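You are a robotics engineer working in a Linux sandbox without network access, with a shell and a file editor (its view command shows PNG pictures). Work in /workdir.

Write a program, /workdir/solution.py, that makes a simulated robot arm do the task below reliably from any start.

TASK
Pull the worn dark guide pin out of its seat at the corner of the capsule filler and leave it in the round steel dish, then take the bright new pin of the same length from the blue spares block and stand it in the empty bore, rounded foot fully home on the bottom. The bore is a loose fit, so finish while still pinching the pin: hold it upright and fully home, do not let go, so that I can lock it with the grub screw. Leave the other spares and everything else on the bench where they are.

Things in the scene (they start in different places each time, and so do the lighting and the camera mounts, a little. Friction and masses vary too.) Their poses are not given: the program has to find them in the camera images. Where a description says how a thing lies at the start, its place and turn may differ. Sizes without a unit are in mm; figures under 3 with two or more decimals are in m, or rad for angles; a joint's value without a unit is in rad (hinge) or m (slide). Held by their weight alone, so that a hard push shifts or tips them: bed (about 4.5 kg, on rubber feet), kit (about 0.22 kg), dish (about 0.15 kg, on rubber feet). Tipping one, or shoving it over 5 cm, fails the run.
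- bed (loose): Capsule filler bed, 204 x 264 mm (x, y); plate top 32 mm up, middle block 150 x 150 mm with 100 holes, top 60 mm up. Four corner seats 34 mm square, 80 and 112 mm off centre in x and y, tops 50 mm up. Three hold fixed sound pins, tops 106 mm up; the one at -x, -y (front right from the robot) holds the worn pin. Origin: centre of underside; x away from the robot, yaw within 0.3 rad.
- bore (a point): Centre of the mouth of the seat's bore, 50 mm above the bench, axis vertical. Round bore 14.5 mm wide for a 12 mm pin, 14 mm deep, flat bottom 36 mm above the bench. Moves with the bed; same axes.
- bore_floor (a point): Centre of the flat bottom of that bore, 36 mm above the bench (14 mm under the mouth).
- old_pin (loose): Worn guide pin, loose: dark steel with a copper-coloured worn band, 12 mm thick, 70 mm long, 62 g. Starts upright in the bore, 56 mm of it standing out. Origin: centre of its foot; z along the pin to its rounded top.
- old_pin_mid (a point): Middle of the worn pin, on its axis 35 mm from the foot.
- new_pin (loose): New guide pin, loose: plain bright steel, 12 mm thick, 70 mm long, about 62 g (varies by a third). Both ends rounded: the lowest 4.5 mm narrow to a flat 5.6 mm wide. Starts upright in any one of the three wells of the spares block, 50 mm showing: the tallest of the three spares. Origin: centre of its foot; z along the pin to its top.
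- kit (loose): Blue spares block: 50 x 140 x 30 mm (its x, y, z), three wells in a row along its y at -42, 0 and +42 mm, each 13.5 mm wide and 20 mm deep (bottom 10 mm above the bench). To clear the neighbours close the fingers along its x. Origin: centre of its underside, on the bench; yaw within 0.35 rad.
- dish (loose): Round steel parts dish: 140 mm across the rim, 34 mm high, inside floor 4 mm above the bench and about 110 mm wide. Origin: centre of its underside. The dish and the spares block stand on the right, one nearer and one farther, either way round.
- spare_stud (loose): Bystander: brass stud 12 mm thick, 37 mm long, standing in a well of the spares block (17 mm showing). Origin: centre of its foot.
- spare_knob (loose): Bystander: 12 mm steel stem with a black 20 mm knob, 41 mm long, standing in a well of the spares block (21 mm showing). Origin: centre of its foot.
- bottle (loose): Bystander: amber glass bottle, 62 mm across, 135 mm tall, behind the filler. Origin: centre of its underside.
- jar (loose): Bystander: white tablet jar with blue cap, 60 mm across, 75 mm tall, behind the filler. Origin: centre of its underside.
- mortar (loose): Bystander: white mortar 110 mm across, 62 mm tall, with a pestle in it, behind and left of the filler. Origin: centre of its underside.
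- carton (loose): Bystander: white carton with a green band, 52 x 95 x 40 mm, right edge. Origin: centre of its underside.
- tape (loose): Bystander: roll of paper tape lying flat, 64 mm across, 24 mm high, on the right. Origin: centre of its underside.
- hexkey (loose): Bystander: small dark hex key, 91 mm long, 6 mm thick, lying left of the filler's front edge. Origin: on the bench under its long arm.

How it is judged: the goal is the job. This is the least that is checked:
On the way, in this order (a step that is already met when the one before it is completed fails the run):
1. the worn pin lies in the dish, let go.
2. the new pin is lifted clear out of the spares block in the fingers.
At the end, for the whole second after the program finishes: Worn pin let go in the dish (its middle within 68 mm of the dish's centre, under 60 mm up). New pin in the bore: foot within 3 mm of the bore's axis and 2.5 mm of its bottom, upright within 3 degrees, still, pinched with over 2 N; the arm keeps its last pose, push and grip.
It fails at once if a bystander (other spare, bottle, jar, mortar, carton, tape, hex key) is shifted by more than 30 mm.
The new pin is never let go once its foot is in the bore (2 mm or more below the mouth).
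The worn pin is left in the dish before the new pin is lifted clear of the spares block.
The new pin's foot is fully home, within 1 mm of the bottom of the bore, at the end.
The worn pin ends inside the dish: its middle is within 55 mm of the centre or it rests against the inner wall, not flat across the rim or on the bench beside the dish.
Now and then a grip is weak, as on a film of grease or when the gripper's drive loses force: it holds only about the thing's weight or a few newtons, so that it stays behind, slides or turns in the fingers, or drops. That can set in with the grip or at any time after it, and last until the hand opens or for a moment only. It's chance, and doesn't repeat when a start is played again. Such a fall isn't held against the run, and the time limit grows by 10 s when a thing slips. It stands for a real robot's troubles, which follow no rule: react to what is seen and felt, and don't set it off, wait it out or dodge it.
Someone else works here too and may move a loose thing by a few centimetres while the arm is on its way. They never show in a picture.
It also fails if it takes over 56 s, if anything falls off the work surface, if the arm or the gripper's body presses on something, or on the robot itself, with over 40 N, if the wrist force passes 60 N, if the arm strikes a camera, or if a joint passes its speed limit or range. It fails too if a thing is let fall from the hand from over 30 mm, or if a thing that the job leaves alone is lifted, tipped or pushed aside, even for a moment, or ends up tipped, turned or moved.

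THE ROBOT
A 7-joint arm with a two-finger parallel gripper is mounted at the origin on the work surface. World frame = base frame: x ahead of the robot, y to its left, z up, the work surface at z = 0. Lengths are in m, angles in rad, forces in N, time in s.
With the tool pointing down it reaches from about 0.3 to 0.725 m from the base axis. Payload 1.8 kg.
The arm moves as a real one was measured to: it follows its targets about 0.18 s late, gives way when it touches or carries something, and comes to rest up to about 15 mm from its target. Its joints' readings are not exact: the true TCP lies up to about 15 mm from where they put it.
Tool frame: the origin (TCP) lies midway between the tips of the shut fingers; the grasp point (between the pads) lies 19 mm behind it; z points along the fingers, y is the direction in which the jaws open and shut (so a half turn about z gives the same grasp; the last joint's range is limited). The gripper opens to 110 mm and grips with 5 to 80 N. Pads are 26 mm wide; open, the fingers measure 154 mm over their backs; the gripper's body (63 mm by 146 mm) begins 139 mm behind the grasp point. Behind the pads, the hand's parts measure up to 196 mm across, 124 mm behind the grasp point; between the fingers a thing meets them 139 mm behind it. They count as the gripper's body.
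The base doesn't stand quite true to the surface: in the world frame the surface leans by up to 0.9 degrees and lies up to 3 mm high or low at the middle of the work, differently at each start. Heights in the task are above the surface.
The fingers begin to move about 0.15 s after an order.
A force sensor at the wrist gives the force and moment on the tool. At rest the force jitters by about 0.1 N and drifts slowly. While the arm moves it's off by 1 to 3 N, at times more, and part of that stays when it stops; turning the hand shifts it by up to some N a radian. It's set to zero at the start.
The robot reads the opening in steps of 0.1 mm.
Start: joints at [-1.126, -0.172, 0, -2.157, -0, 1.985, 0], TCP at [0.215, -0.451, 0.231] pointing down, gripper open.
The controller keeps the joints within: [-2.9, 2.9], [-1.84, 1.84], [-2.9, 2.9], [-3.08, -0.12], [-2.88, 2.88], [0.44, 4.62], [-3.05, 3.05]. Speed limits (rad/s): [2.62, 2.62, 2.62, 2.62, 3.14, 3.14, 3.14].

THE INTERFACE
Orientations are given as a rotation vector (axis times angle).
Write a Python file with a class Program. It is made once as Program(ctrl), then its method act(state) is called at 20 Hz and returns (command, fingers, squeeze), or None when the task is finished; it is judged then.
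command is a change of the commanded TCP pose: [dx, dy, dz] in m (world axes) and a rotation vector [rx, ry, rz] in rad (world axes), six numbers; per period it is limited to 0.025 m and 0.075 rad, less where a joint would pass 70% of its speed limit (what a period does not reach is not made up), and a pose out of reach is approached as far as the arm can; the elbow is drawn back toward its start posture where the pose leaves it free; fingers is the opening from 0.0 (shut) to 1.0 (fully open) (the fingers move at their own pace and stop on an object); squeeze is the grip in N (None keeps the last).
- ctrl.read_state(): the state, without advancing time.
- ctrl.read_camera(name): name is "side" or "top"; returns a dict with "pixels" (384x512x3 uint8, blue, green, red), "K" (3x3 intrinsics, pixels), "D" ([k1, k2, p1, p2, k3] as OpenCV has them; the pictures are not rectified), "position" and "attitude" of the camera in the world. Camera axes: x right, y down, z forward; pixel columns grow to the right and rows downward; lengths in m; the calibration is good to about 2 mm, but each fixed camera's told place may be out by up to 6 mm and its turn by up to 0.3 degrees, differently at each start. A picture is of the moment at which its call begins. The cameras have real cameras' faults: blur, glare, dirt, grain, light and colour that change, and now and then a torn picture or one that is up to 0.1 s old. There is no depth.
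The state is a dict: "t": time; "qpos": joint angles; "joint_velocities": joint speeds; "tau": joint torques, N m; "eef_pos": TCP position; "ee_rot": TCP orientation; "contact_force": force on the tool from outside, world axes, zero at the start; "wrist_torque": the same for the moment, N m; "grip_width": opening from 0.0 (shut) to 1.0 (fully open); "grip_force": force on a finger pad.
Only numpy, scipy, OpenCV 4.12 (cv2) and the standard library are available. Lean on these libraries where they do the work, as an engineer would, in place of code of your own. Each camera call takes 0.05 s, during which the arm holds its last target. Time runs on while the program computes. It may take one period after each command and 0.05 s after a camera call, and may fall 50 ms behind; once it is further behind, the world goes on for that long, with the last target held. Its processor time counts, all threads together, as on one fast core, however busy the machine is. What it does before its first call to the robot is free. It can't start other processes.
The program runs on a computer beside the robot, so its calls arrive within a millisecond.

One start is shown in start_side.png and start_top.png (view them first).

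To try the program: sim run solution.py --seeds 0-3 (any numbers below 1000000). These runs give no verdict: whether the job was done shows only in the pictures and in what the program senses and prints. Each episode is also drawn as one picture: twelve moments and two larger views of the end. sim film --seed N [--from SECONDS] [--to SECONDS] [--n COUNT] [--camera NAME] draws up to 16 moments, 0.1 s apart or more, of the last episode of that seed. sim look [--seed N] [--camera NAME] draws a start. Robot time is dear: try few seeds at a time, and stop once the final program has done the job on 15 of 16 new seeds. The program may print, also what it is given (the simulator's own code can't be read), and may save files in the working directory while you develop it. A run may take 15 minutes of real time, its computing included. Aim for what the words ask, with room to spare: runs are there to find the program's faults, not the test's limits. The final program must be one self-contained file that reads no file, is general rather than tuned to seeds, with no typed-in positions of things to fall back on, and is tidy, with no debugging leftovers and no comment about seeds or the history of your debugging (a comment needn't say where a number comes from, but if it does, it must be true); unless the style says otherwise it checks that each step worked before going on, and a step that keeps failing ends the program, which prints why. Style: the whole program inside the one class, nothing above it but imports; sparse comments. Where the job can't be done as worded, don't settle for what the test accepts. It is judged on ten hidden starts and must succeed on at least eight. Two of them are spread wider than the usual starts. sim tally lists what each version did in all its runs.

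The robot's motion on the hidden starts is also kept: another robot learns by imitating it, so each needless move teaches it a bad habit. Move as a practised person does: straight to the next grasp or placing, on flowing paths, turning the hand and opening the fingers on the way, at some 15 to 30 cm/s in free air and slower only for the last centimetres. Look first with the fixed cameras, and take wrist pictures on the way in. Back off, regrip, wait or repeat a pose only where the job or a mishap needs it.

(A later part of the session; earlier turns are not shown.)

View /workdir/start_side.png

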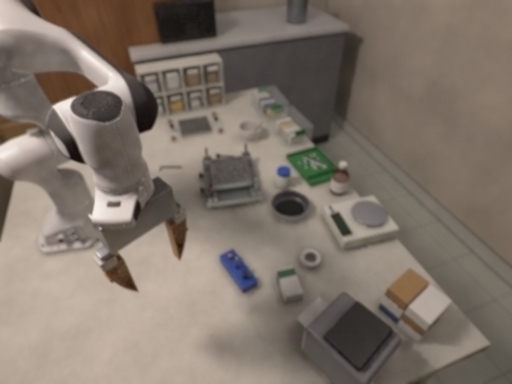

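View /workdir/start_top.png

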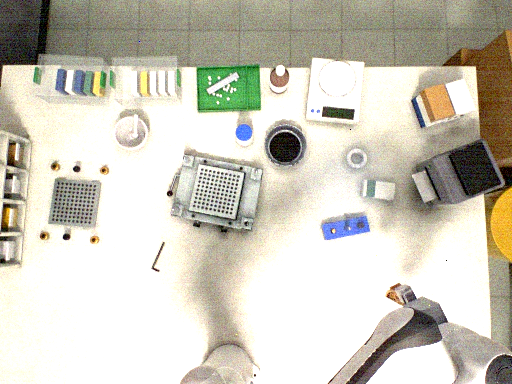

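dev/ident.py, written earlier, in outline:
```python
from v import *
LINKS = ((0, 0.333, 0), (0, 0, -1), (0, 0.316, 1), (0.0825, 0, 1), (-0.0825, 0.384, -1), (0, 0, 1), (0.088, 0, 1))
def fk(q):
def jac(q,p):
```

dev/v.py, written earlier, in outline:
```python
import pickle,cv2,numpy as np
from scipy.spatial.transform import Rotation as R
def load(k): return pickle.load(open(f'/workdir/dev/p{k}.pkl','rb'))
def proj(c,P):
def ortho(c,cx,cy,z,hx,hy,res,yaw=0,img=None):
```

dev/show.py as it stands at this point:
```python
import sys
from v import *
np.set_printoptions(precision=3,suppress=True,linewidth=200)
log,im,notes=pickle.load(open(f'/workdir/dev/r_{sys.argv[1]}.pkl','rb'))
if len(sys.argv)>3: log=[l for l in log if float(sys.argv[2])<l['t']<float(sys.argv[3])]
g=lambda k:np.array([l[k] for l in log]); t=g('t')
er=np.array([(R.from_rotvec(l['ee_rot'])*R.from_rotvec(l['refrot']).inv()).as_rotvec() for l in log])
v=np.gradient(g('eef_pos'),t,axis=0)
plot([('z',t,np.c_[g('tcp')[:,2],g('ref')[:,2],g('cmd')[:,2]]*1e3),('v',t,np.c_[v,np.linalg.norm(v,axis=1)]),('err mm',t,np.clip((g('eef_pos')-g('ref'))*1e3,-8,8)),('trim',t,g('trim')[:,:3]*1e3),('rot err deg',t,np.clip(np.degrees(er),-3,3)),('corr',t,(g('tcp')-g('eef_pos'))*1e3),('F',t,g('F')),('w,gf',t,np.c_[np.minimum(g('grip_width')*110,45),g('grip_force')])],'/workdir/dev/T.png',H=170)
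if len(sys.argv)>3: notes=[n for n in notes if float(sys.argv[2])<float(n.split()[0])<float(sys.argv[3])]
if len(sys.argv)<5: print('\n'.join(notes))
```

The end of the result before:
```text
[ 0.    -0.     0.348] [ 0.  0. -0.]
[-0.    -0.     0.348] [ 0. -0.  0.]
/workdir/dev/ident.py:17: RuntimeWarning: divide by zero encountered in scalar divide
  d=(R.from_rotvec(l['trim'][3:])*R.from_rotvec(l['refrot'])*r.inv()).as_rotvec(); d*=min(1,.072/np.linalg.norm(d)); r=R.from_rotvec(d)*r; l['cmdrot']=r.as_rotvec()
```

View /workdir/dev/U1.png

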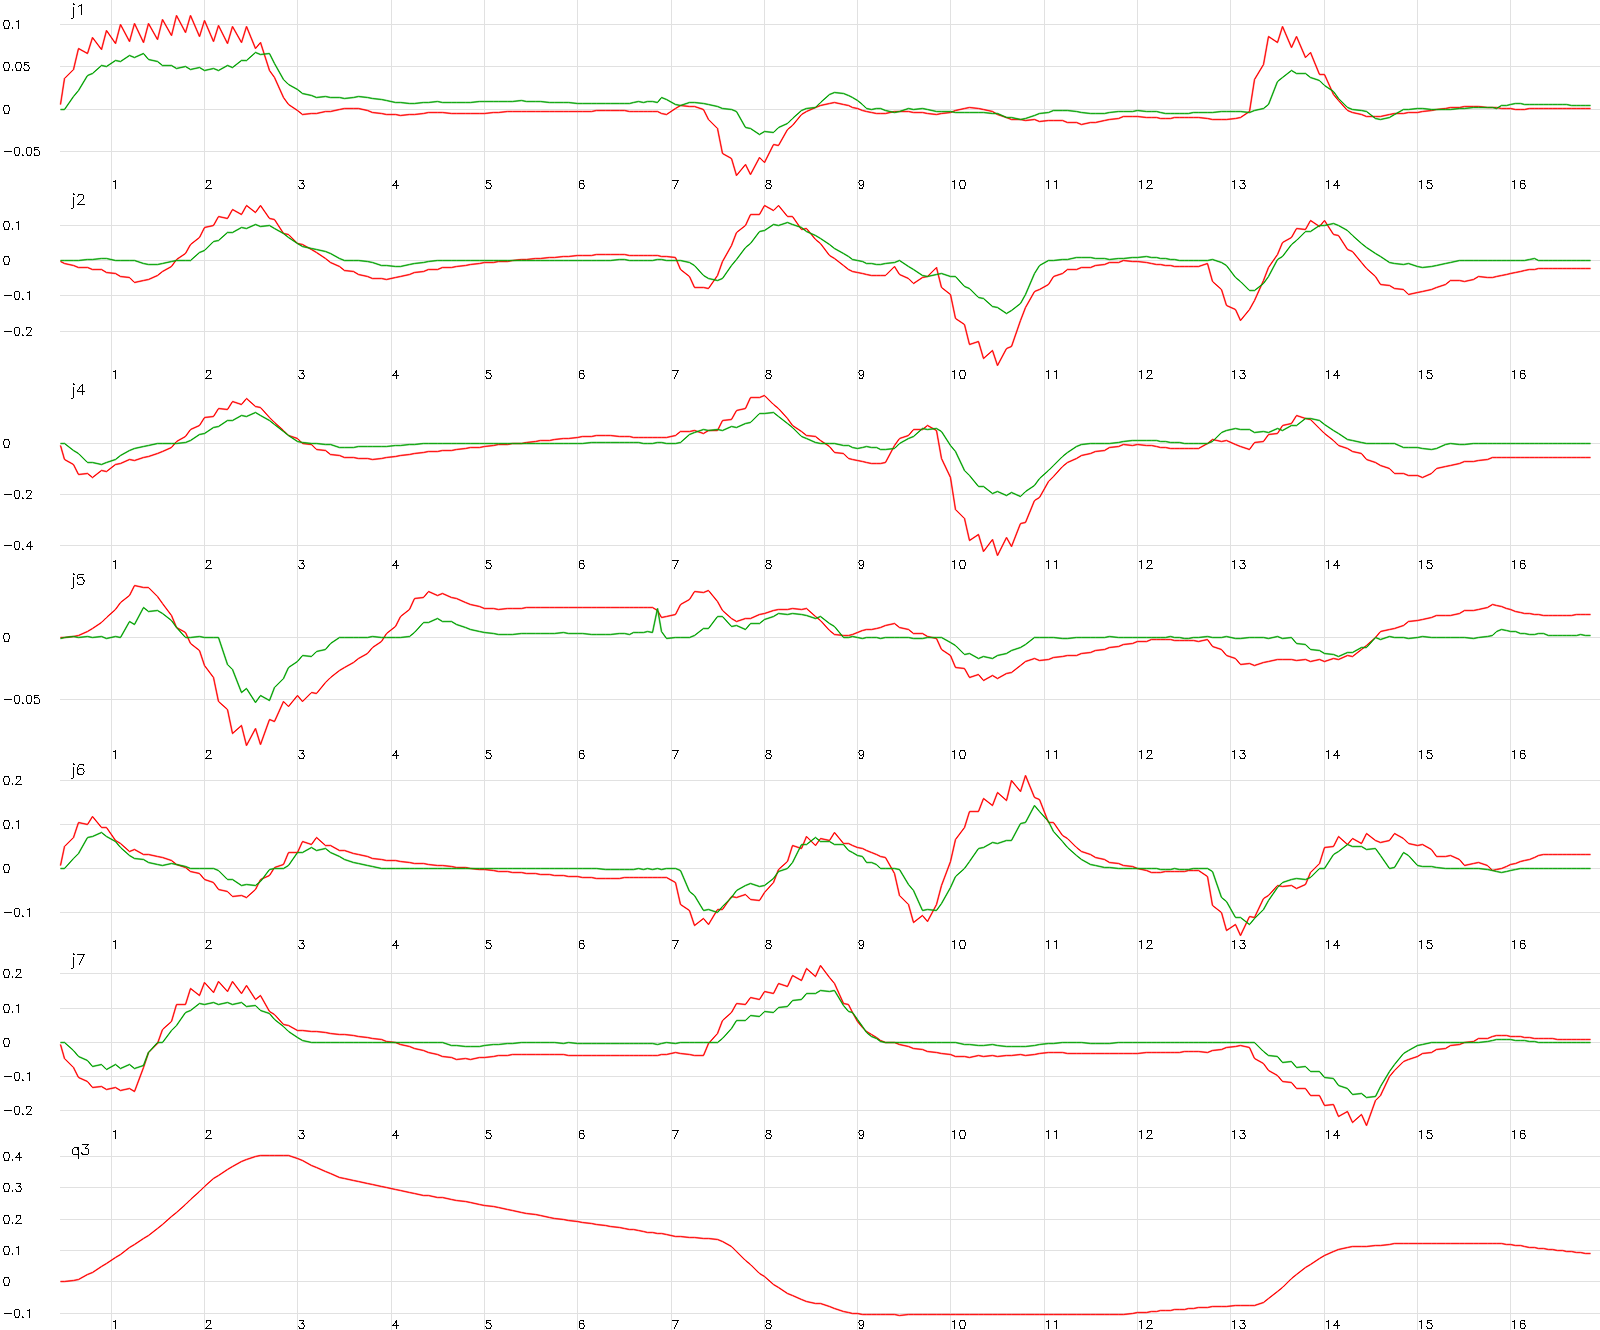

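```bash
cd /workdir/dev; cat > id2.py <<'E'
from ident import *
def frames(q):
    F,o,out=np.eye(3),np.zeros(3),[]
    for (a,d,al),x in zip(LINKS,q):
        o=o+a*F[:,0]; F=F@R.from_euler('XZ',[al*np.pi/2,x]).as_matrix(); o=o+d*F[:,2]; out.append((F,o))
    return out
def ikstep(q,q0,p,r,k):
    A,O,F=fk(q); J=jac(q,O[-1]+.348*F[:,2]); q=q+k*(np.eye(7)-np.linalg.pinv(J)@J)@(q0-q)
    for i in range(2):
        A,O,F=fk(q); x=O[-1]+.348*F[:,2]; J=jac(q,x)
        q=q+np.linalg.pinv(J)@np.r_[p-x,(r*R.from_matrix(F).inv()).as_rotvec()]
    return q
def qd(log,k):
    q0=log[0]['qpos'];q=q0.copy();out=[]
    for l in log:
        q=ikstep(q,q0,l['cmd'],R.from_rotvec(l['cmdrot']),k); out.append(q)
    return np.array(out)
def grav(q):
    fr=frames(q); Y=np.zeros((7,28))
    for i,(F,o) in enumerate(fr):
        for j in range(i+1):
            z=fr[j][0][:,2]; Y[j,4*i]=np.cross(z,o-fr[j][1])[2]
            Y[j,4*i+1:4*i+4]=np.cross(z,F.T)[:,2]
    return Y*9.81
if __name__=='__main__':
  L=list(runs()); S=[]
  for log in L:
    t=np.array([l['t'] for l in log]); Q=np.array([l['qpos'] for l in log])
    S.append(('q3',t,np.c_[Q[:,2],np.array([qd(log,k)[:,2] for k in(.01,.02,.04)]).T]))
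  plot(S,'T.png',H=300)
  for log in L:
   t=np.array([l['t'] for l in log])
   G=[grav(l['qpos']) for l in log]
   for k in (.015,.02,.03):
    QD=qd(log,k)
    for off in (.107,.348):
      X=[];y=[]
      for i in range(4,len(log)):
        l=log[i]
        if l['grip_force']>0 and l['eef_pos'][2]<.11: continue
        if t[i]-t[i-1]>.11: continue
        q=l['qpos'];v=l['joint_velocities'];A,O,F=fk(q);J=jac(q,O[-1]+off*F[:,2]);Jv,Jw=J[:3].T@J[:3],J[3:].T@J[3:]
        e=QD[i-1]-q; d1=QD[i-1]-QD[i-2]; d2=(QD[i-2]-QD[i-3])*(t[i]-t[i-1]<.07)
        X.append(np.c_[np.diag(e),Jv@e,Jw@e,-np.diag(v),-Jv@v,-Jw@v,-Jv@d1,-Jv@d2,-np.diag(d1),-np.diag(d2),G[i]]);y.append(l['tau'])
      X=np.vstack(X);y=np.hstack(y);w=np.linalg.lstsq(X,y,rcond=1e-8)[0]
      print(k,off,(X@w-y).reshape(-1,7).std(0),'\n   ',w[:9].round(1),w[9:18].round(1),w[18:20].round(1))
E
python3 id2.py 2>/dev/null
```

View /workdir/dev/T.png

```text
0.015 0.107 [0.507 0.297 0.416 0.198 0.166 0.24  0.32 ] 
    [  1.    1.8  -0.7  35.1  -1.8 -16.    1.2  71.1   3.3] [-10.   -8.2 -10.4  -1.   -7.9   4.6  -0.7  56.2   0.3] [-406.5 -211.2]
0.015 0.348 [0.571 0.305 0.391 0.206 0.245 0.255 0.301] 
    [  1.1   8.5  -0.4  43.1  -1.9 -16.6   0.9  10.5   5.4] [ -8.5  -4.3  -5.3  -0.6 -12.4   4.7  -0.9  41.4   0.8] [-306.9 -296.6]
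0.02 0.107 [0.507 0.297 0.416 0.198 0.166 0.24  0.32 ] 
    [  1.    1.9  -0.7  35.1  -1.8 -15.7   1.2  70.6   3.3] [-10.1  -8.3 -10.5  -1.   -7.9   4.6  -0.7  56.3   0.3] [-405.7 -214.2]
0.02 0.348 [0.57  0.305 0.391 0.206 0.245 0.255 0.301] 
    [  1.1   8.6  -0.4  43.1  -1.9 -16.3   0.9  10.2   5.5] [ -8.6  -4.3  -5.3  -0.6 -12.4   4.7  -0.9  41.4   0.8] [-306.2 -298.5]
0.03 0.107 [0.507 0.297 0.416 0.198 0.166 0.24  0.319] 
    [  1.    1.9  -0.7  35.2  -1.8 -15.5   1.2  69.7   3.4] [-10.1  -8.3 -10.4  -1.   -7.8   4.6  -0.7  56.3   0.3] [-404.6 -217.5]
0.03 0.348 [0.569 0.305 0.392 0.206 0.245 0.255 0.3  ] 
    [  1.1   8.5  -0.4  43.1  -1.9 -16.2   0.9   9.9   5.5] [ -8.6  -4.3  -5.3  -0.6 -12.4   4.7  -0.9  41.3   0.8] [-304.9 -300.5]
0.015 0.107 [0.639 0.758 0.562 0.745 0.438 0.201 0.233] 
    [  0.5  11.   -0.1  16.2  -3.9   9.1   1.  160.4  12.5] [-2.6  2.2  1.9  2.7 -7.3  0.9 -1.1 20.7  2.8] [ 61.  118.5]
0.015 0.348 [0.648 0.76  0.629 0.762 0.386 0.196 0.232] 
    [  0.6  19.2   0.3  14.8  -4.4  15.2   1.1 113.3   9.9] [-0.6  3.2  0.3  2.3 -6.4  1.9 -1.  15.6  2.4] [  5.1 102.6]
0.02 0.107 [0.632 0.748 0.555 0.752 0.438 0.203 0.23 ] 
    [  0.6  11.4  -0.1  15.6  -3.8   9.2   1.1 168.1  12.7] [-2.7  2.4  2.2  2.6 -7.2  0.9 -1.1 21.3  2.9] [ 75.6 118.7]
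0.02 0.348 [0.644 0.753 0.629 0.768 0.386 0.195 0.228] 
    [  0.6  20.3   0.4  14.3  -4.4  15.3   1.2 114.3  10. ] [-0.3  3.5  0.4  2.3 -6.4  1.9 -1.  15.5  2.4] [ 11.2 101.3]
0.03 0.107 [0.623 0.742 0.546 0.767 0.438 0.213 0.227] 
    [  0.6  12.3  -0.1  14.8  -3.7   9.2   1.3 174.   12.6] [-2.8  2.7  2.5  2.4 -7.1  0.9 -1.  21.8  2.8] [ 89.  115.2]
0.03 0.348 [0.64  0.749 0.625 0.782 0.388 0.2   0.224] 
    [  0.6  21.9   0.5  13.8  -4.4  15.    1.5 111.2  10. ] [ 0.1  3.9  0.3  2.2 -6.4  1.8 -1.  14.9  2.4] [13.4 96.7]
```

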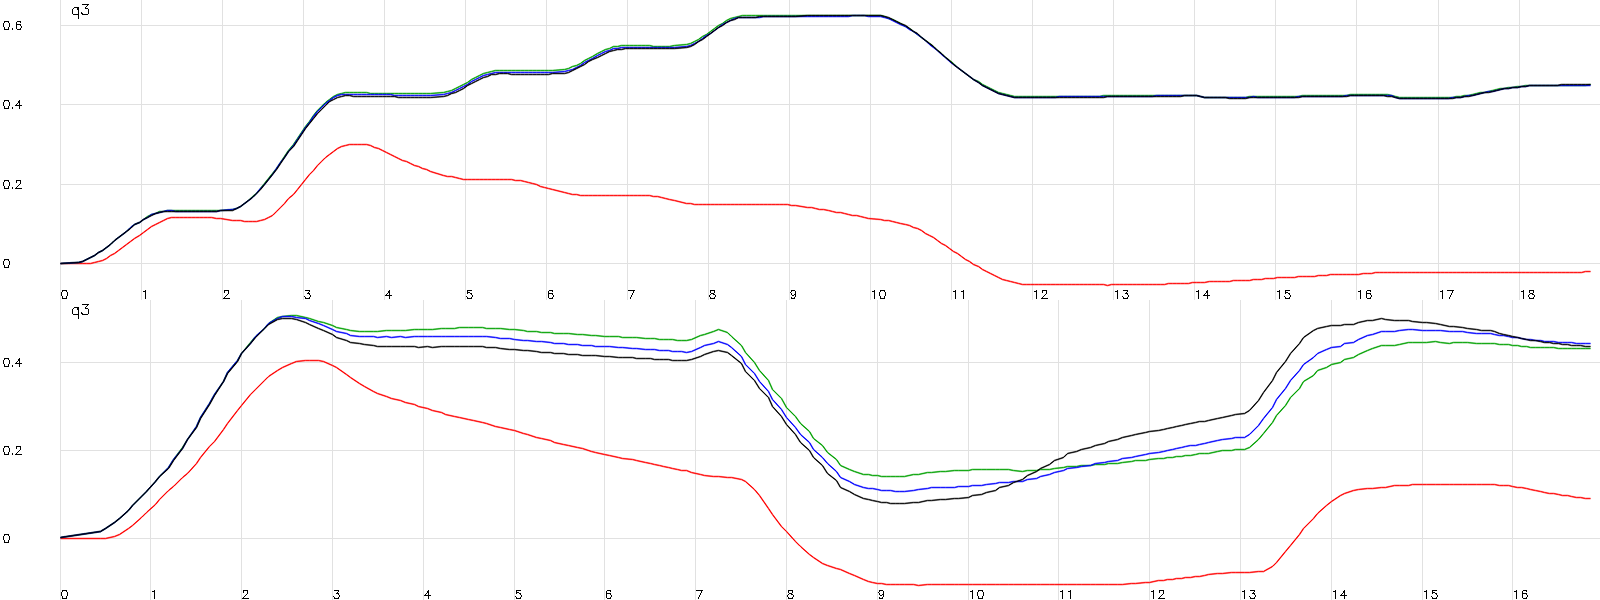

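```bash
cd /workdir/dev; sed -i 's|@(q0-q)$|@((q0-q)*np.eye(7)[2])|' id2.py; cat > id3.py <<'E'
from id2 import *
import os
masses=[4.97,.647,3.23,3.59,1.23,1.67,2.3]
coms=[(0,0,-.05),(0,-.03,0),(.0275,.039,-.066),(-.053,.104,.027),(-.012,.041,-.038),(.06,-.014,-.01),(0,0,.125)]
def mass(q):
    fr=frames(q);M=np.zeros((7,7))
    for i,(F,o) in enumerate(fr):
        c=o+F@coms[i]; J=np.zeros((3,7));W=np.zeros((3,7))
        for j in range(i+1): J[:,j]=np.cross(fr[j][0][:,2],c-fr[j][1]);W[:,j]=fr[j][0][:,2]
        M+=masses[i]*(J.T@J+.004*W.T@W)
    return M
if __name__=='__main__':
  L=list(runs()); S=[]
  for log in L:
    t=np.array([l['t'] for l in log]); Q=np.array([l['qpos'] for l in log])
    S.append(('q3',t,np.c_[Q[:,2],np.array([qd(log,k)[:,2] for k in(.025,.05,.1)]).T]))
  plot(S,'T.png',H=300)
  for log in L:
   t=np.array([l['t'] for l in log])
   G=[grav(l['qpos']) for l in log]
   for k in (.025,.05,.1):
    QD=qd(log,k)
    for off in (.107,.348):
      X=[];y=[]
      for i in range(4,len(log)):
        l=log[i]
        if l['grip_force']>0 and l['eef_pos'][2]<.11: continue
        if t[i]-t[i-1]>.11: continue
        q=l['qpos'];v=l['joint_velocities'];A,O,F=fk(q);J=jac(q,O[-1]+off*F[:,2]);Jv,Jw=J[:3].T@J[:3],J[3:].T@J[3:]
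        e=QD[i-1]-q; d1=QD[i-1]-QD[i-2]; d2=(QD[i-2]-QD[i-3])*(t[i]-t[i-1]<.07)
        X.append(np.c_[np.diag(e),Jv@e,Jw@e,-np.diag(v),-Jv@v,-Jw@v,-Jv@d1,-Jv@d2,-np.diag(d1),-np.diag(d2),G[i]]);y.append(l['tau'])
      X=np.vstack(X);y=np.hstack(y);w=np.linalg.lstsq(X,y,rcond=1e-8)[0]
      print(k,off,(X@w-y).reshape(-1,7).std(0),'\n   ',w[:9].round(1),w[9:18].round(1),w[18:20].round(1))
E
python3 id3.py 2>/dev/null
```

View /workdir/dev/T.png

```text
0.025 0.107 [0.39  0.162 0.422 0.088 0.16  0.052 0.201] 
    [ -0.9   8.3  -9.3  18.1  19.4  32.6   8.3 512.4   5. ] [-1.2  1.4 -4.7  3.5  5.5  3.7  0.5 50.2  0.9] [-126.6  981.1]
0.025 0.348 [0.522 0.137 0.392 0.117 0.194 0.134 0.241] 
    [ -5.3  40.6   3.3  11.8   2.5  30.7  12.6 319.1  -2.9] [ 3.3  4.9 -2.8 -0.2 -3.4  5.4  1.4 43.2 -0.5] [-200.3  553.9]
0.05 0.107 [0.22  0.138 0.139 0.066 0.086 0.033 0.071] 
    [ 13.9  19.8  28.3  23.2  22.2  25.9  10.7 475.6   6.6] [ 2.4  5.6  4.6  5.5 -2.   3.4  1.2 42.6  1. ] [117.  542.5]
0.05 0.348 [0.267 0.139 0.255 0.117 0.147 0.096 0.091] 
    [ 19.3  46.   21.6  22.4   2.3  20.6  14.  237.2   0.8] [ 2.6  7.5  5.8  1.7 -2.3  5.2  1.9 35.2  0. ] [-69.  111.6]
0.1 0.107 [0.284 0.182 0.316 0.088 0.118 0.047 0.07 ] 
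    [  4.8  26.1   9.1  22.4   8.   23.9   9.4 458.8   6.4] [-2.6  5.1 -3.8  4.5 -7.2  3.7  1.1 52.4  1. ] [111.7 346.5]
0.1 0.348 [0.371 0.146 0.334 0.15  0.149 0.114 0.087] 
    [  6.5  47.6   7.8  19.6   2.9  18.3  11.5 258.4   1.5] [-4.9  7.3  0.3  0.7 -6.   5.2  1.5 42.2  0.2] [-53.3  85.2]
0.025 0.107 [0.435 0.528 0.487 0.714 0.406 0.166 0.177] 
    [ -5.3  10.3   5.7   6.7  19.8  17.5   5.9 341.7  14. ] [-1.4  2.5  1.   2.2 -0.4  1.6 -0.1 35.5  2.8] [324.8 140.7]
0.025 0.348 [0.599 0.615 0.62  0.743 0.374 0.183 0.137] 
    [  0.8  26.3  -2.1   7.7  14.9  24.7   9.3 168.5  11.3] [ 0.6  4.1  1.3  1.8 -0.8  2.9  0.4 19.6  2.6] [ 96.6 109.1]
0.05 0.107 [0.328 0.546 0.377 0.731 0.204 0.142 0.149] 
    [ 13.2  15.8   5.2   7.9  24.5  17.6   5.4 297.1  13.1] [ 2.9  3.6  2.6  2.3  0.7  1.7 -0.5 30.3  3. ] [255.8 129.3]
0.05 0.348 [0.455 0.612 0.461 0.742 0.177 0.177 0.129] 
    [ 12.3  33.2  16.2   9.1  24.   27.    6.8 156.7   9.3] [ 6.1  5.8  4.7  2.3  1.4  3.2 -0.  16.1  2.1] [ 67.6 101.5]
0.1 0.107 [0.391 0.588 0.385 0.673 0.295 0.154 0.205] 
    [  3.9  16.2   1.6   8.5  11.   18.1   3.  274.5  13.9] [ 1.2  3.3  1.3  2.3 -3.7  1.9 -1.1 28.4  3.3] [231.6 112.5]
0.1 0.348 [0.454 0.62  0.479 0.693 0.256 0.218 0.187] 
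    [  4.1  33.1   5.7   8.2  10.5  29.1   3.8 167.    9.9] [ 5.9  5.5  3.1  2.2 -2.8  3.5 -0.7 16.8  2.3] [94.8 89.1]
```

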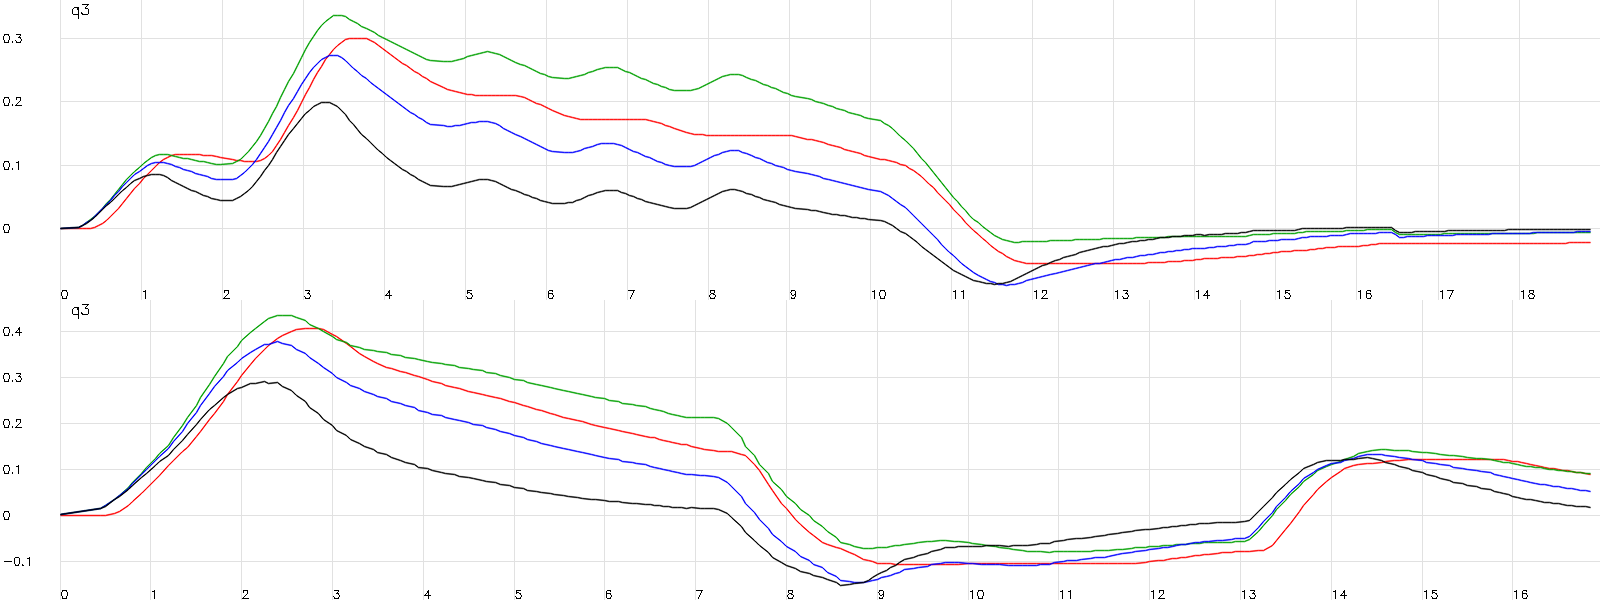

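```bash
cd /workdir/dev; cat > id4.py <<'E'
from id3 import *
from scipy.optimize import least_squares
def prep(log,tmax):
    log=[l for l in log if l['t']<tmax]; t=np.array([l['t'] for l in log]); QD=qd(log,.05)
    ta=np.r_[t[1:]-.05,t[-1]]
    Q=np.array([l['qpos'] for l in log]);V=np.array([l['joint_velocities'] for l in log]);A=np.gradient(V,t,axis=0)
    JJ=[]
    for q in Q:
        a,O,F=fk(q);J=jac(q,O[-1]+.107*F[:,2]);JJ.append((J[:3].T@J[:3],J[3:].T@J[3:],mass(q),))
    ok=np.array([not(l['grip_force']>0 and l['eef_pos'][2]<.11) for l in log]);ok[:3]=False
    return t,ta,QD,Q,V,A,np.array(JJ),np.array([grav(q) for q in Q]),np.array([l['tau'] for l in log]),ok
D=[prep(l,T) for l,T in zip(runs(),(19,9.9))]
def target(t,ta,QD,delay,tau):
    tt=np.arange(0,t[-1]+.01,.005); i=np.clip(np.searchsorted(ta,tt-delay,side='right')-1,0,None); x=QD[i].copy()
    from scipy.signal import lfilter
    a=np.exp(-.005/tau); x=lfilter([1-a],[1,-a],x-x[0],axis=0)+x[0]
    return np.array([np.interp(t,tt,x[:,j]) for j in range(7)]).T
mv=lambda M,v:np.einsum('nij,nj->ni',M,v)
for delay in (0,.02,.04,.06,.08):
  for tau in(.001,.02,.04,.06):
    X=[];y=[]
    for t,ta,QD,Q,V,A,JJ,G,T,ok in D:
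        e=target(t,ta,QD,delay,tau)-Q; dg=lambda a:a[:,:,None]*np.eye(7)
        X.append(np.concatenate([dg(e),mv(JJ[:,0],e)[...,None],mv(JJ[:,1],e)[...,None],-dg(V),-mv(JJ[:,0],V)[...,None],-mv(JJ[:,1],V)[...,None],G],2)[ok]);y.append(T[ok])
    X=np.vstack(X).reshape(-1,46);y=np.vstack(y).ravel();w=np.linalg.lstsq(X,y,rcond=1e-8)[0]
    print(delay,tau,(X@w-y).std().round(3),w[:9].round(1),w[9:18].round(1))
E
python3 id4.py 2>/dev/null
```

```text
0 0.001 0.357 [ 14.9  23.9  20.8  13.6  21.6  13.2   8.5 123.5   0.9] [ 4.6  5.5  4.9  2.2  1.4  2.3  1.8 23.3  0.1]
0 0.02 0.304 [ 15.3  27.4  21.5  20.4  21.9  17.5   9.7 180.7   3.3] [ 4.2  6.2  4.6  4.5  1.1  2.8  1.8 28.3  0.6]
0 0.04 0.28 [ 15.4  28.7  21.3  23.3  22.2  19.3   9.8 217.    4.8] [ 3.9  6.3  4.2  5.3  0.9  2.9  1.6 30.3  0.8]
0 0.06 0.257 [ 15.4  29.3  21.   25.5  22.5  20.7   9.6 257.1   6.3] [ 3.5  6.2  3.7  5.7  0.6  2.8  1.4 31.5  1. ]
0.02 0.001 0.316 [ 15.1  28.   21.4  21.6  21.9  17.1   9.8 170.    3.7] [ 4.   6.1  4.3  4.8  1.   2.7  1.8 26.   0.7]
0.02 0.02 0.297 [ 15.2  28.9  21.3  23.2  22.1  18.5   9.9 197.1   4.5] [ 3.9  6.3  4.2  5.3  0.9  2.8  1.7 28.1  0.8]
0.02 0.04 0.261 [ 15.3  29.5  21.   25.6  22.4  20.6   9.6 255.9   6.5] [ 3.5  6.3  3.7  5.8  0.6  2.8  1.5 31.8  1.1]
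0.02 0.06 0.235 [ 15.3  29.5  20.4  26.8  22.5  22.    9.1 308.7   8.5] [ 3.   6.1  3.   5.9  0.3  2.6  1.2 33.1  1.2]
0.04 0.001 0.316 [ 15.1  28.   21.4  21.6  21.9  17.1   9.8 170.    3.7] [ 4.   6.1  4.3  4.8  1.   2.7  1.8 26.   0.7]
0.04 0.02 0.258 [ 15.3  29.8  21.1  25.6  22.4  20.8   9.7 258.2   6.5] [ 3.6  6.3  3.7  5.9  0.6  2.9  1.5 32.4  1.1]
0.04 0.04 0.217 [ 15.3  28.9  20.4  26.4  22.5  22.9   8.7 341.7   9.6] [ 3.   6.1  2.9  6.   0.3  2.7  1.2 36.5  1.4]
0.04 0.06 0.2 [ 15.1  28.2  19.6  26.1  22.5  23.8   7.8 397.1  11.9] [ 2.2  5.8  2.   5.7 -0.1  2.3  0.9 35.7  1.5]
0.06 0.001 0.197 [ 15.4  29.9  21.1  24.8  22.4  23.9   8.2 387.   10.9] [ 3.3  6.3  3.1  5.9  0.2  2.6  1.1 38.2  1.6]
0.06 0.02 0.185 [ 15.3  28.6  20.7  24.5  22.4  24.4   7.6 416.2  12.3] [ 3.   6.1  2.7  5.9  0.1  2.6  1.  39.9  1.7]
0.06 0.04 0.182 [ 15.   27.   19.5  23.5  22.3  25.    6.6 466.7  14.5] [ 2.1  5.8  1.6  5.5 -0.2  2.3  0.7 39.7  1.8]
0.06 0.06 0.193 [ 14.6  27.   18.6  22.6  22.4  25.    6.  492.2  15.5] [ 1.3  5.6  0.6  5.  -0.5  1.9  0.5 34.8  1.6]
0.08 0.001 0.197 [ 15.4  29.9  21.1  24.8  22.4  23.9   8.2 387.   10.9] [ 3.3  6.3  3.1  5.9  0.2  2.6  1.1 38.2  1.6]
0.08 0.02 0.18 [ 15.1  26.9  19.9  23.8  22.3  25.    6.8 457.8  14.1] [ 2.4  5.8  2.   5.7 -0.   2.5  0.8 41.6  1.8]
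0.08 0.04 0.203 [ 14.5  26.5  18.6  22.4  22.4  25.2   5.9 496.   15.6] [ 1.3  5.6  0.6  5.1 -0.4  2.   0.6 37.6  1.6]
0.08 0.06 0.222 [ 14.   27.3  17.7  21.5  22.5  24.9   5.5 507.7  15.9] [ 0.4  5.4 -0.5  4.5 -0.9  1.5  0.4 30.   1.3]
```

```bash
cd /workdir/dev; cat > id5.py <<'E'
exec(open('id4.py').read().split('for delay')[0])
Kq=np.array([40,30,50,25,35,25,10.]);Kd=np.array([4,6,5,5,3,2,1.])
for n,(t,ta,QD,Q,V,A,JJ,G,T,ok) in enumerate(D):
    e=target(t,ta,QD,.06,.02)-Q
    u=e*Kq+mv(400*JJ[:,0]+15*JJ[:,1],e)-V*Kd-mv(37*JJ[:,0]+2*JJ[:,1],V)
    w=np.linalg.lstsq(G[ok].reshape(-1,28),(T-u)[ok].ravel(),rcond=1e-8)[0]
    tt=T-G@w
    print((tt-u)[ok].std(0))
    r=u-mv(JJ[:,2],A)
    for j in range(7):
        m=ok&(abs(V[:,j])>.02); X=np.c_[np.sign(V[m,j]),V[m,j],A[m,j],np.ones(m.sum())]; c=np.linalg.lstsq(X,r[m,j],rcond=None)[0]; print(j+1,c,(X@c-r[m,j]).std().round(2))
    plot([(f'j{j+1}',t,np.c_[r[:,j],np.tanh(V[:,j]/.02)*.5,tt[:,j]-mv(JJ[:,2],A)[:,j]]) for j in range(7)],f'U{n}.png',H=180)
E
python3 id5.py 2>/dev/null
```

View /workdir/dev/U1.png

```text
[0.678 0.243 0.474 0.088 0.162 0.053 0.209]
1 [ 1.545 -1.413 -0.253  0.287] 0.43
2 [ 1.136  0.002 -0.016 -0.608] 0.08
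3 [ 1.258 -1.158  0.218 -1.174] 0.28
4 [ 0.769  1.758 -0.072 -0.769] 0.1
5 [ 0.991  0.948  0.296 -0.07 ] 0.03
6 [0.204 0.532 0.097 0.204] 0.03
7 [ 0.562  0.451  0.021 -0.097] 0.02
[0.536 0.518 0.483 0.285 0.233 0.142 0.174]
1 [ 1.284 -3.332 -0.922  0.747] 0.44
2 [ 1.098 -0.339  0.056 -0.396] 0.42
3 [ 1.341 -0.649  0.185 -1.434] 0.35
4 [ 1.224  0.665 -0.079 -0.386] 0.32
5 [1.01  0.762 0.446 0.45 ] 0.19
6 [ 0.478  0.545  0.104 -0.051] 0.05
7 [ 0.515  0.436  0.016 -0.178] 0.13
```

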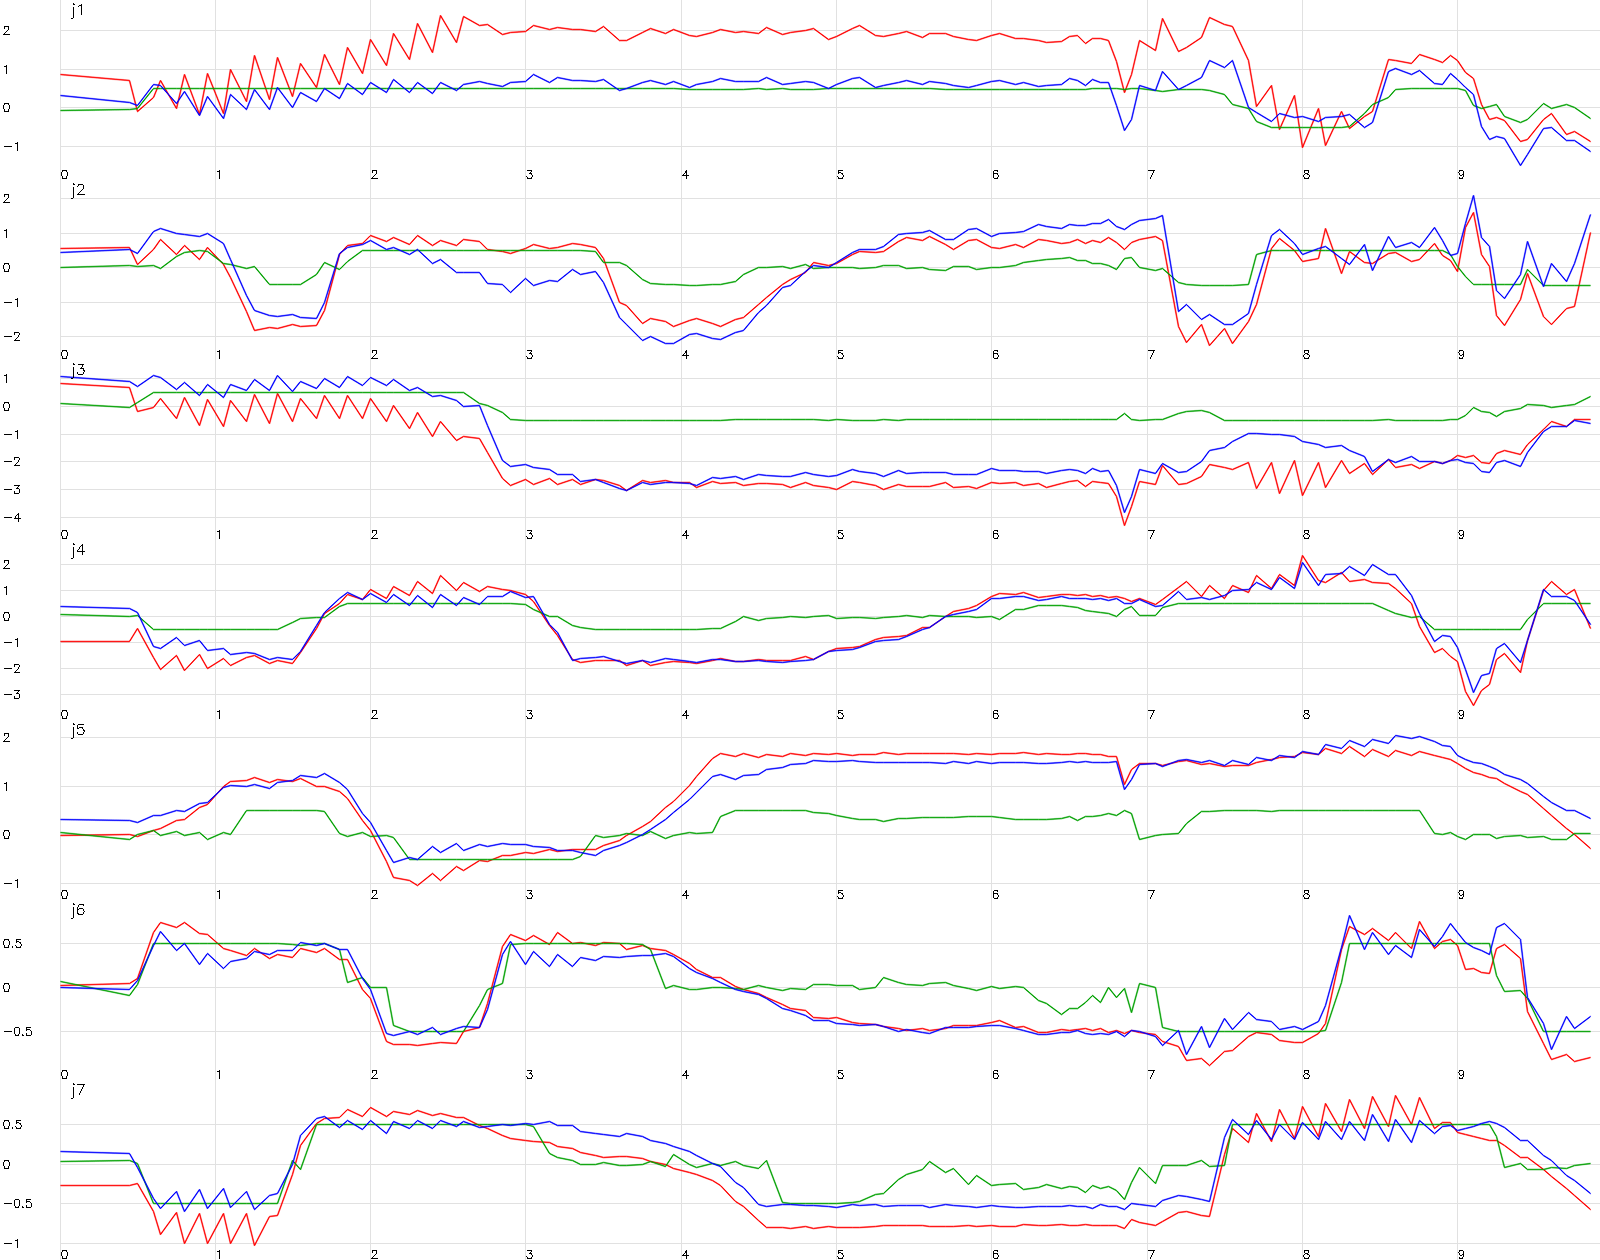

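```bash
cd /workdir/dev; cat > crops.py <<'E'
import sys
from v import *
log,im,notes=pickle.load(open(f'/workdir/dev/r_{sys.argv[1]}.pkl','rb'))
t0,t1=float(sys.argv[2]),float(sys.argv[3]); name=sys.argv[4] if len(sys.argv)>4 else 'side'; h=int(sys.argv[5]) if len(sys.argv)>5 else 25
O=[];T=np.array([l['t'] for l in log])
sel=[(n,st,c) for n,st,c in im if n==name and t0<=st['t']<=t1]
if len(sel)>20: sel=[sel[i] for i in np.linspace(0,len(sel)-1,20).astype(int)]
for n,st,c in sel:
    l=log[np.abs(T-st['t']).argmin()]
    u=proj(c,st['eef_pos']+l['tcp']-l['eef_pos'])[0]; a=cv2.getRectSubPix(c['pixels'],(2*h,2*h),(float(int(u[0]))+.5,float(int(u[1]))+.5)).astype(float)
    o=cv2.resize(np.clip(a*230/np.percentile(a,95),0,255).astype(np.uint8),(300,300),interpolation=cv2.INTER_CUBIC)
    cv2.putText(o,'%.2f'%st['t'],(5,15),0,.5,(0,200,0));O.append(o)
while len(O)%5:O.append(O[0]*0)
cv2.imwrite('/workdir/dev/S.png',np.vstack([np.hstack(O[i:i+5]) for i in range(0,len(O),5)]))
E
python3 crops.py 0 12.7 18; python3 -c "
from v import *
log,im,notes=pickle.load(open('r_0.pkl','rb'))
for l in log:
    if 13.9<l['t']<14.9 or 12.3<l['t']<12.7: print(round(l['t'],2),l['grip_width']*110,l['grip_force'],l['tcp'].round(4),l['F'].round(2))
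"
```

View /workdir/dev/S.png

```text
12.35 31.954751131221716 0.0 [ 0.4581 -0.1753  0.0461] [-0.02 -0.    0.23]
12.4 24.179095022624434 0.0 [ 0.4583 -0.1754  0.0461] [-0.03 -0.01  0.51]
12.45 18.853303167420815 0.11707223486155272 [ 0.4584 -0.1755  0.046 ] [-0.12 -0.02  0.57]
12.5 14.486153846153845 0.3423387202201411 [ 0.4583 -0.1755  0.0459] [-0.04 -0.02  0.68]
12.55 10.332036199095022 5.33762170512091 [ 0.4579 -0.1754  0.0458] [0.13 0.   0.83]
12.6 8.734298642533936 39.98602067178581 [ 0.4579 -0.1755  0.0458] [-0.03 -0.01  0.22]
12.65 8.734298642533936 39.98668116466433 [ 0.4579 -0.1755  0.0458] [-0.11 -0.08  0.51]
13.95 8.734298642533936 39.985547103206045 [ 0.5554 -0.0585  0.183 ] [0.35 0.37 0.5 ]
14.0 8.734298642533936 39.98553636345605 [ 0.5625 -0.0502  0.1779] [0.35 0.33 1.05]
14.1 10.119004524886877 5.646776205525672 [ 0.5737 -0.0369  0.1617] [0.35 0.42 1.3 ]
14.15 10.438552036199095 4.488264655228704 [ 0.579 -0.032  0.152] [0.37 0.47 0.92]
14.25 6.710497737556561 40.00010778002519 [ 0.5862 -0.0263  0.1304] [0.49 0.41 1.66]
14.3 6.710497737556561 39.99919336233717 [ 0.5879 -0.025   0.1195] [ 0.37  0.33 -1.07]
14.4 6.710497737556561 39.999167500362205 [ 0.5918 -0.0254  0.103 ] [ 0.38  0.09 -0.43]
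14.45 6.710497737556561 39.999157184848855 [ 0.5935 -0.0259  0.0968] [ 0.17  0.16 -2.28]
14.55 6.710497737556561 39.99909284720388 [ 0.5986 -0.0272  0.0892] [ 0.24  0.17 -1.48]
14.6 6.710497737556561 40.00033624125422 [ 0.6013 -0.0279  0.0874] [-1.07 -0.23 -0.63]
14.7 6.710497737556561 39.999163796871706 [ 0.6023 -0.03    0.0874] [-2.44  0.98  0.07]
14.75 6.710497737556561 39.99919949404628 [ 0.6027 -0.0305  0.0884] [-2.42  1.12  0.04]
14.85 6.710497737556561 39.998885131710544 [ 0.605  -0.0308  0.0903] [-0.01  0.05  1.07]
```

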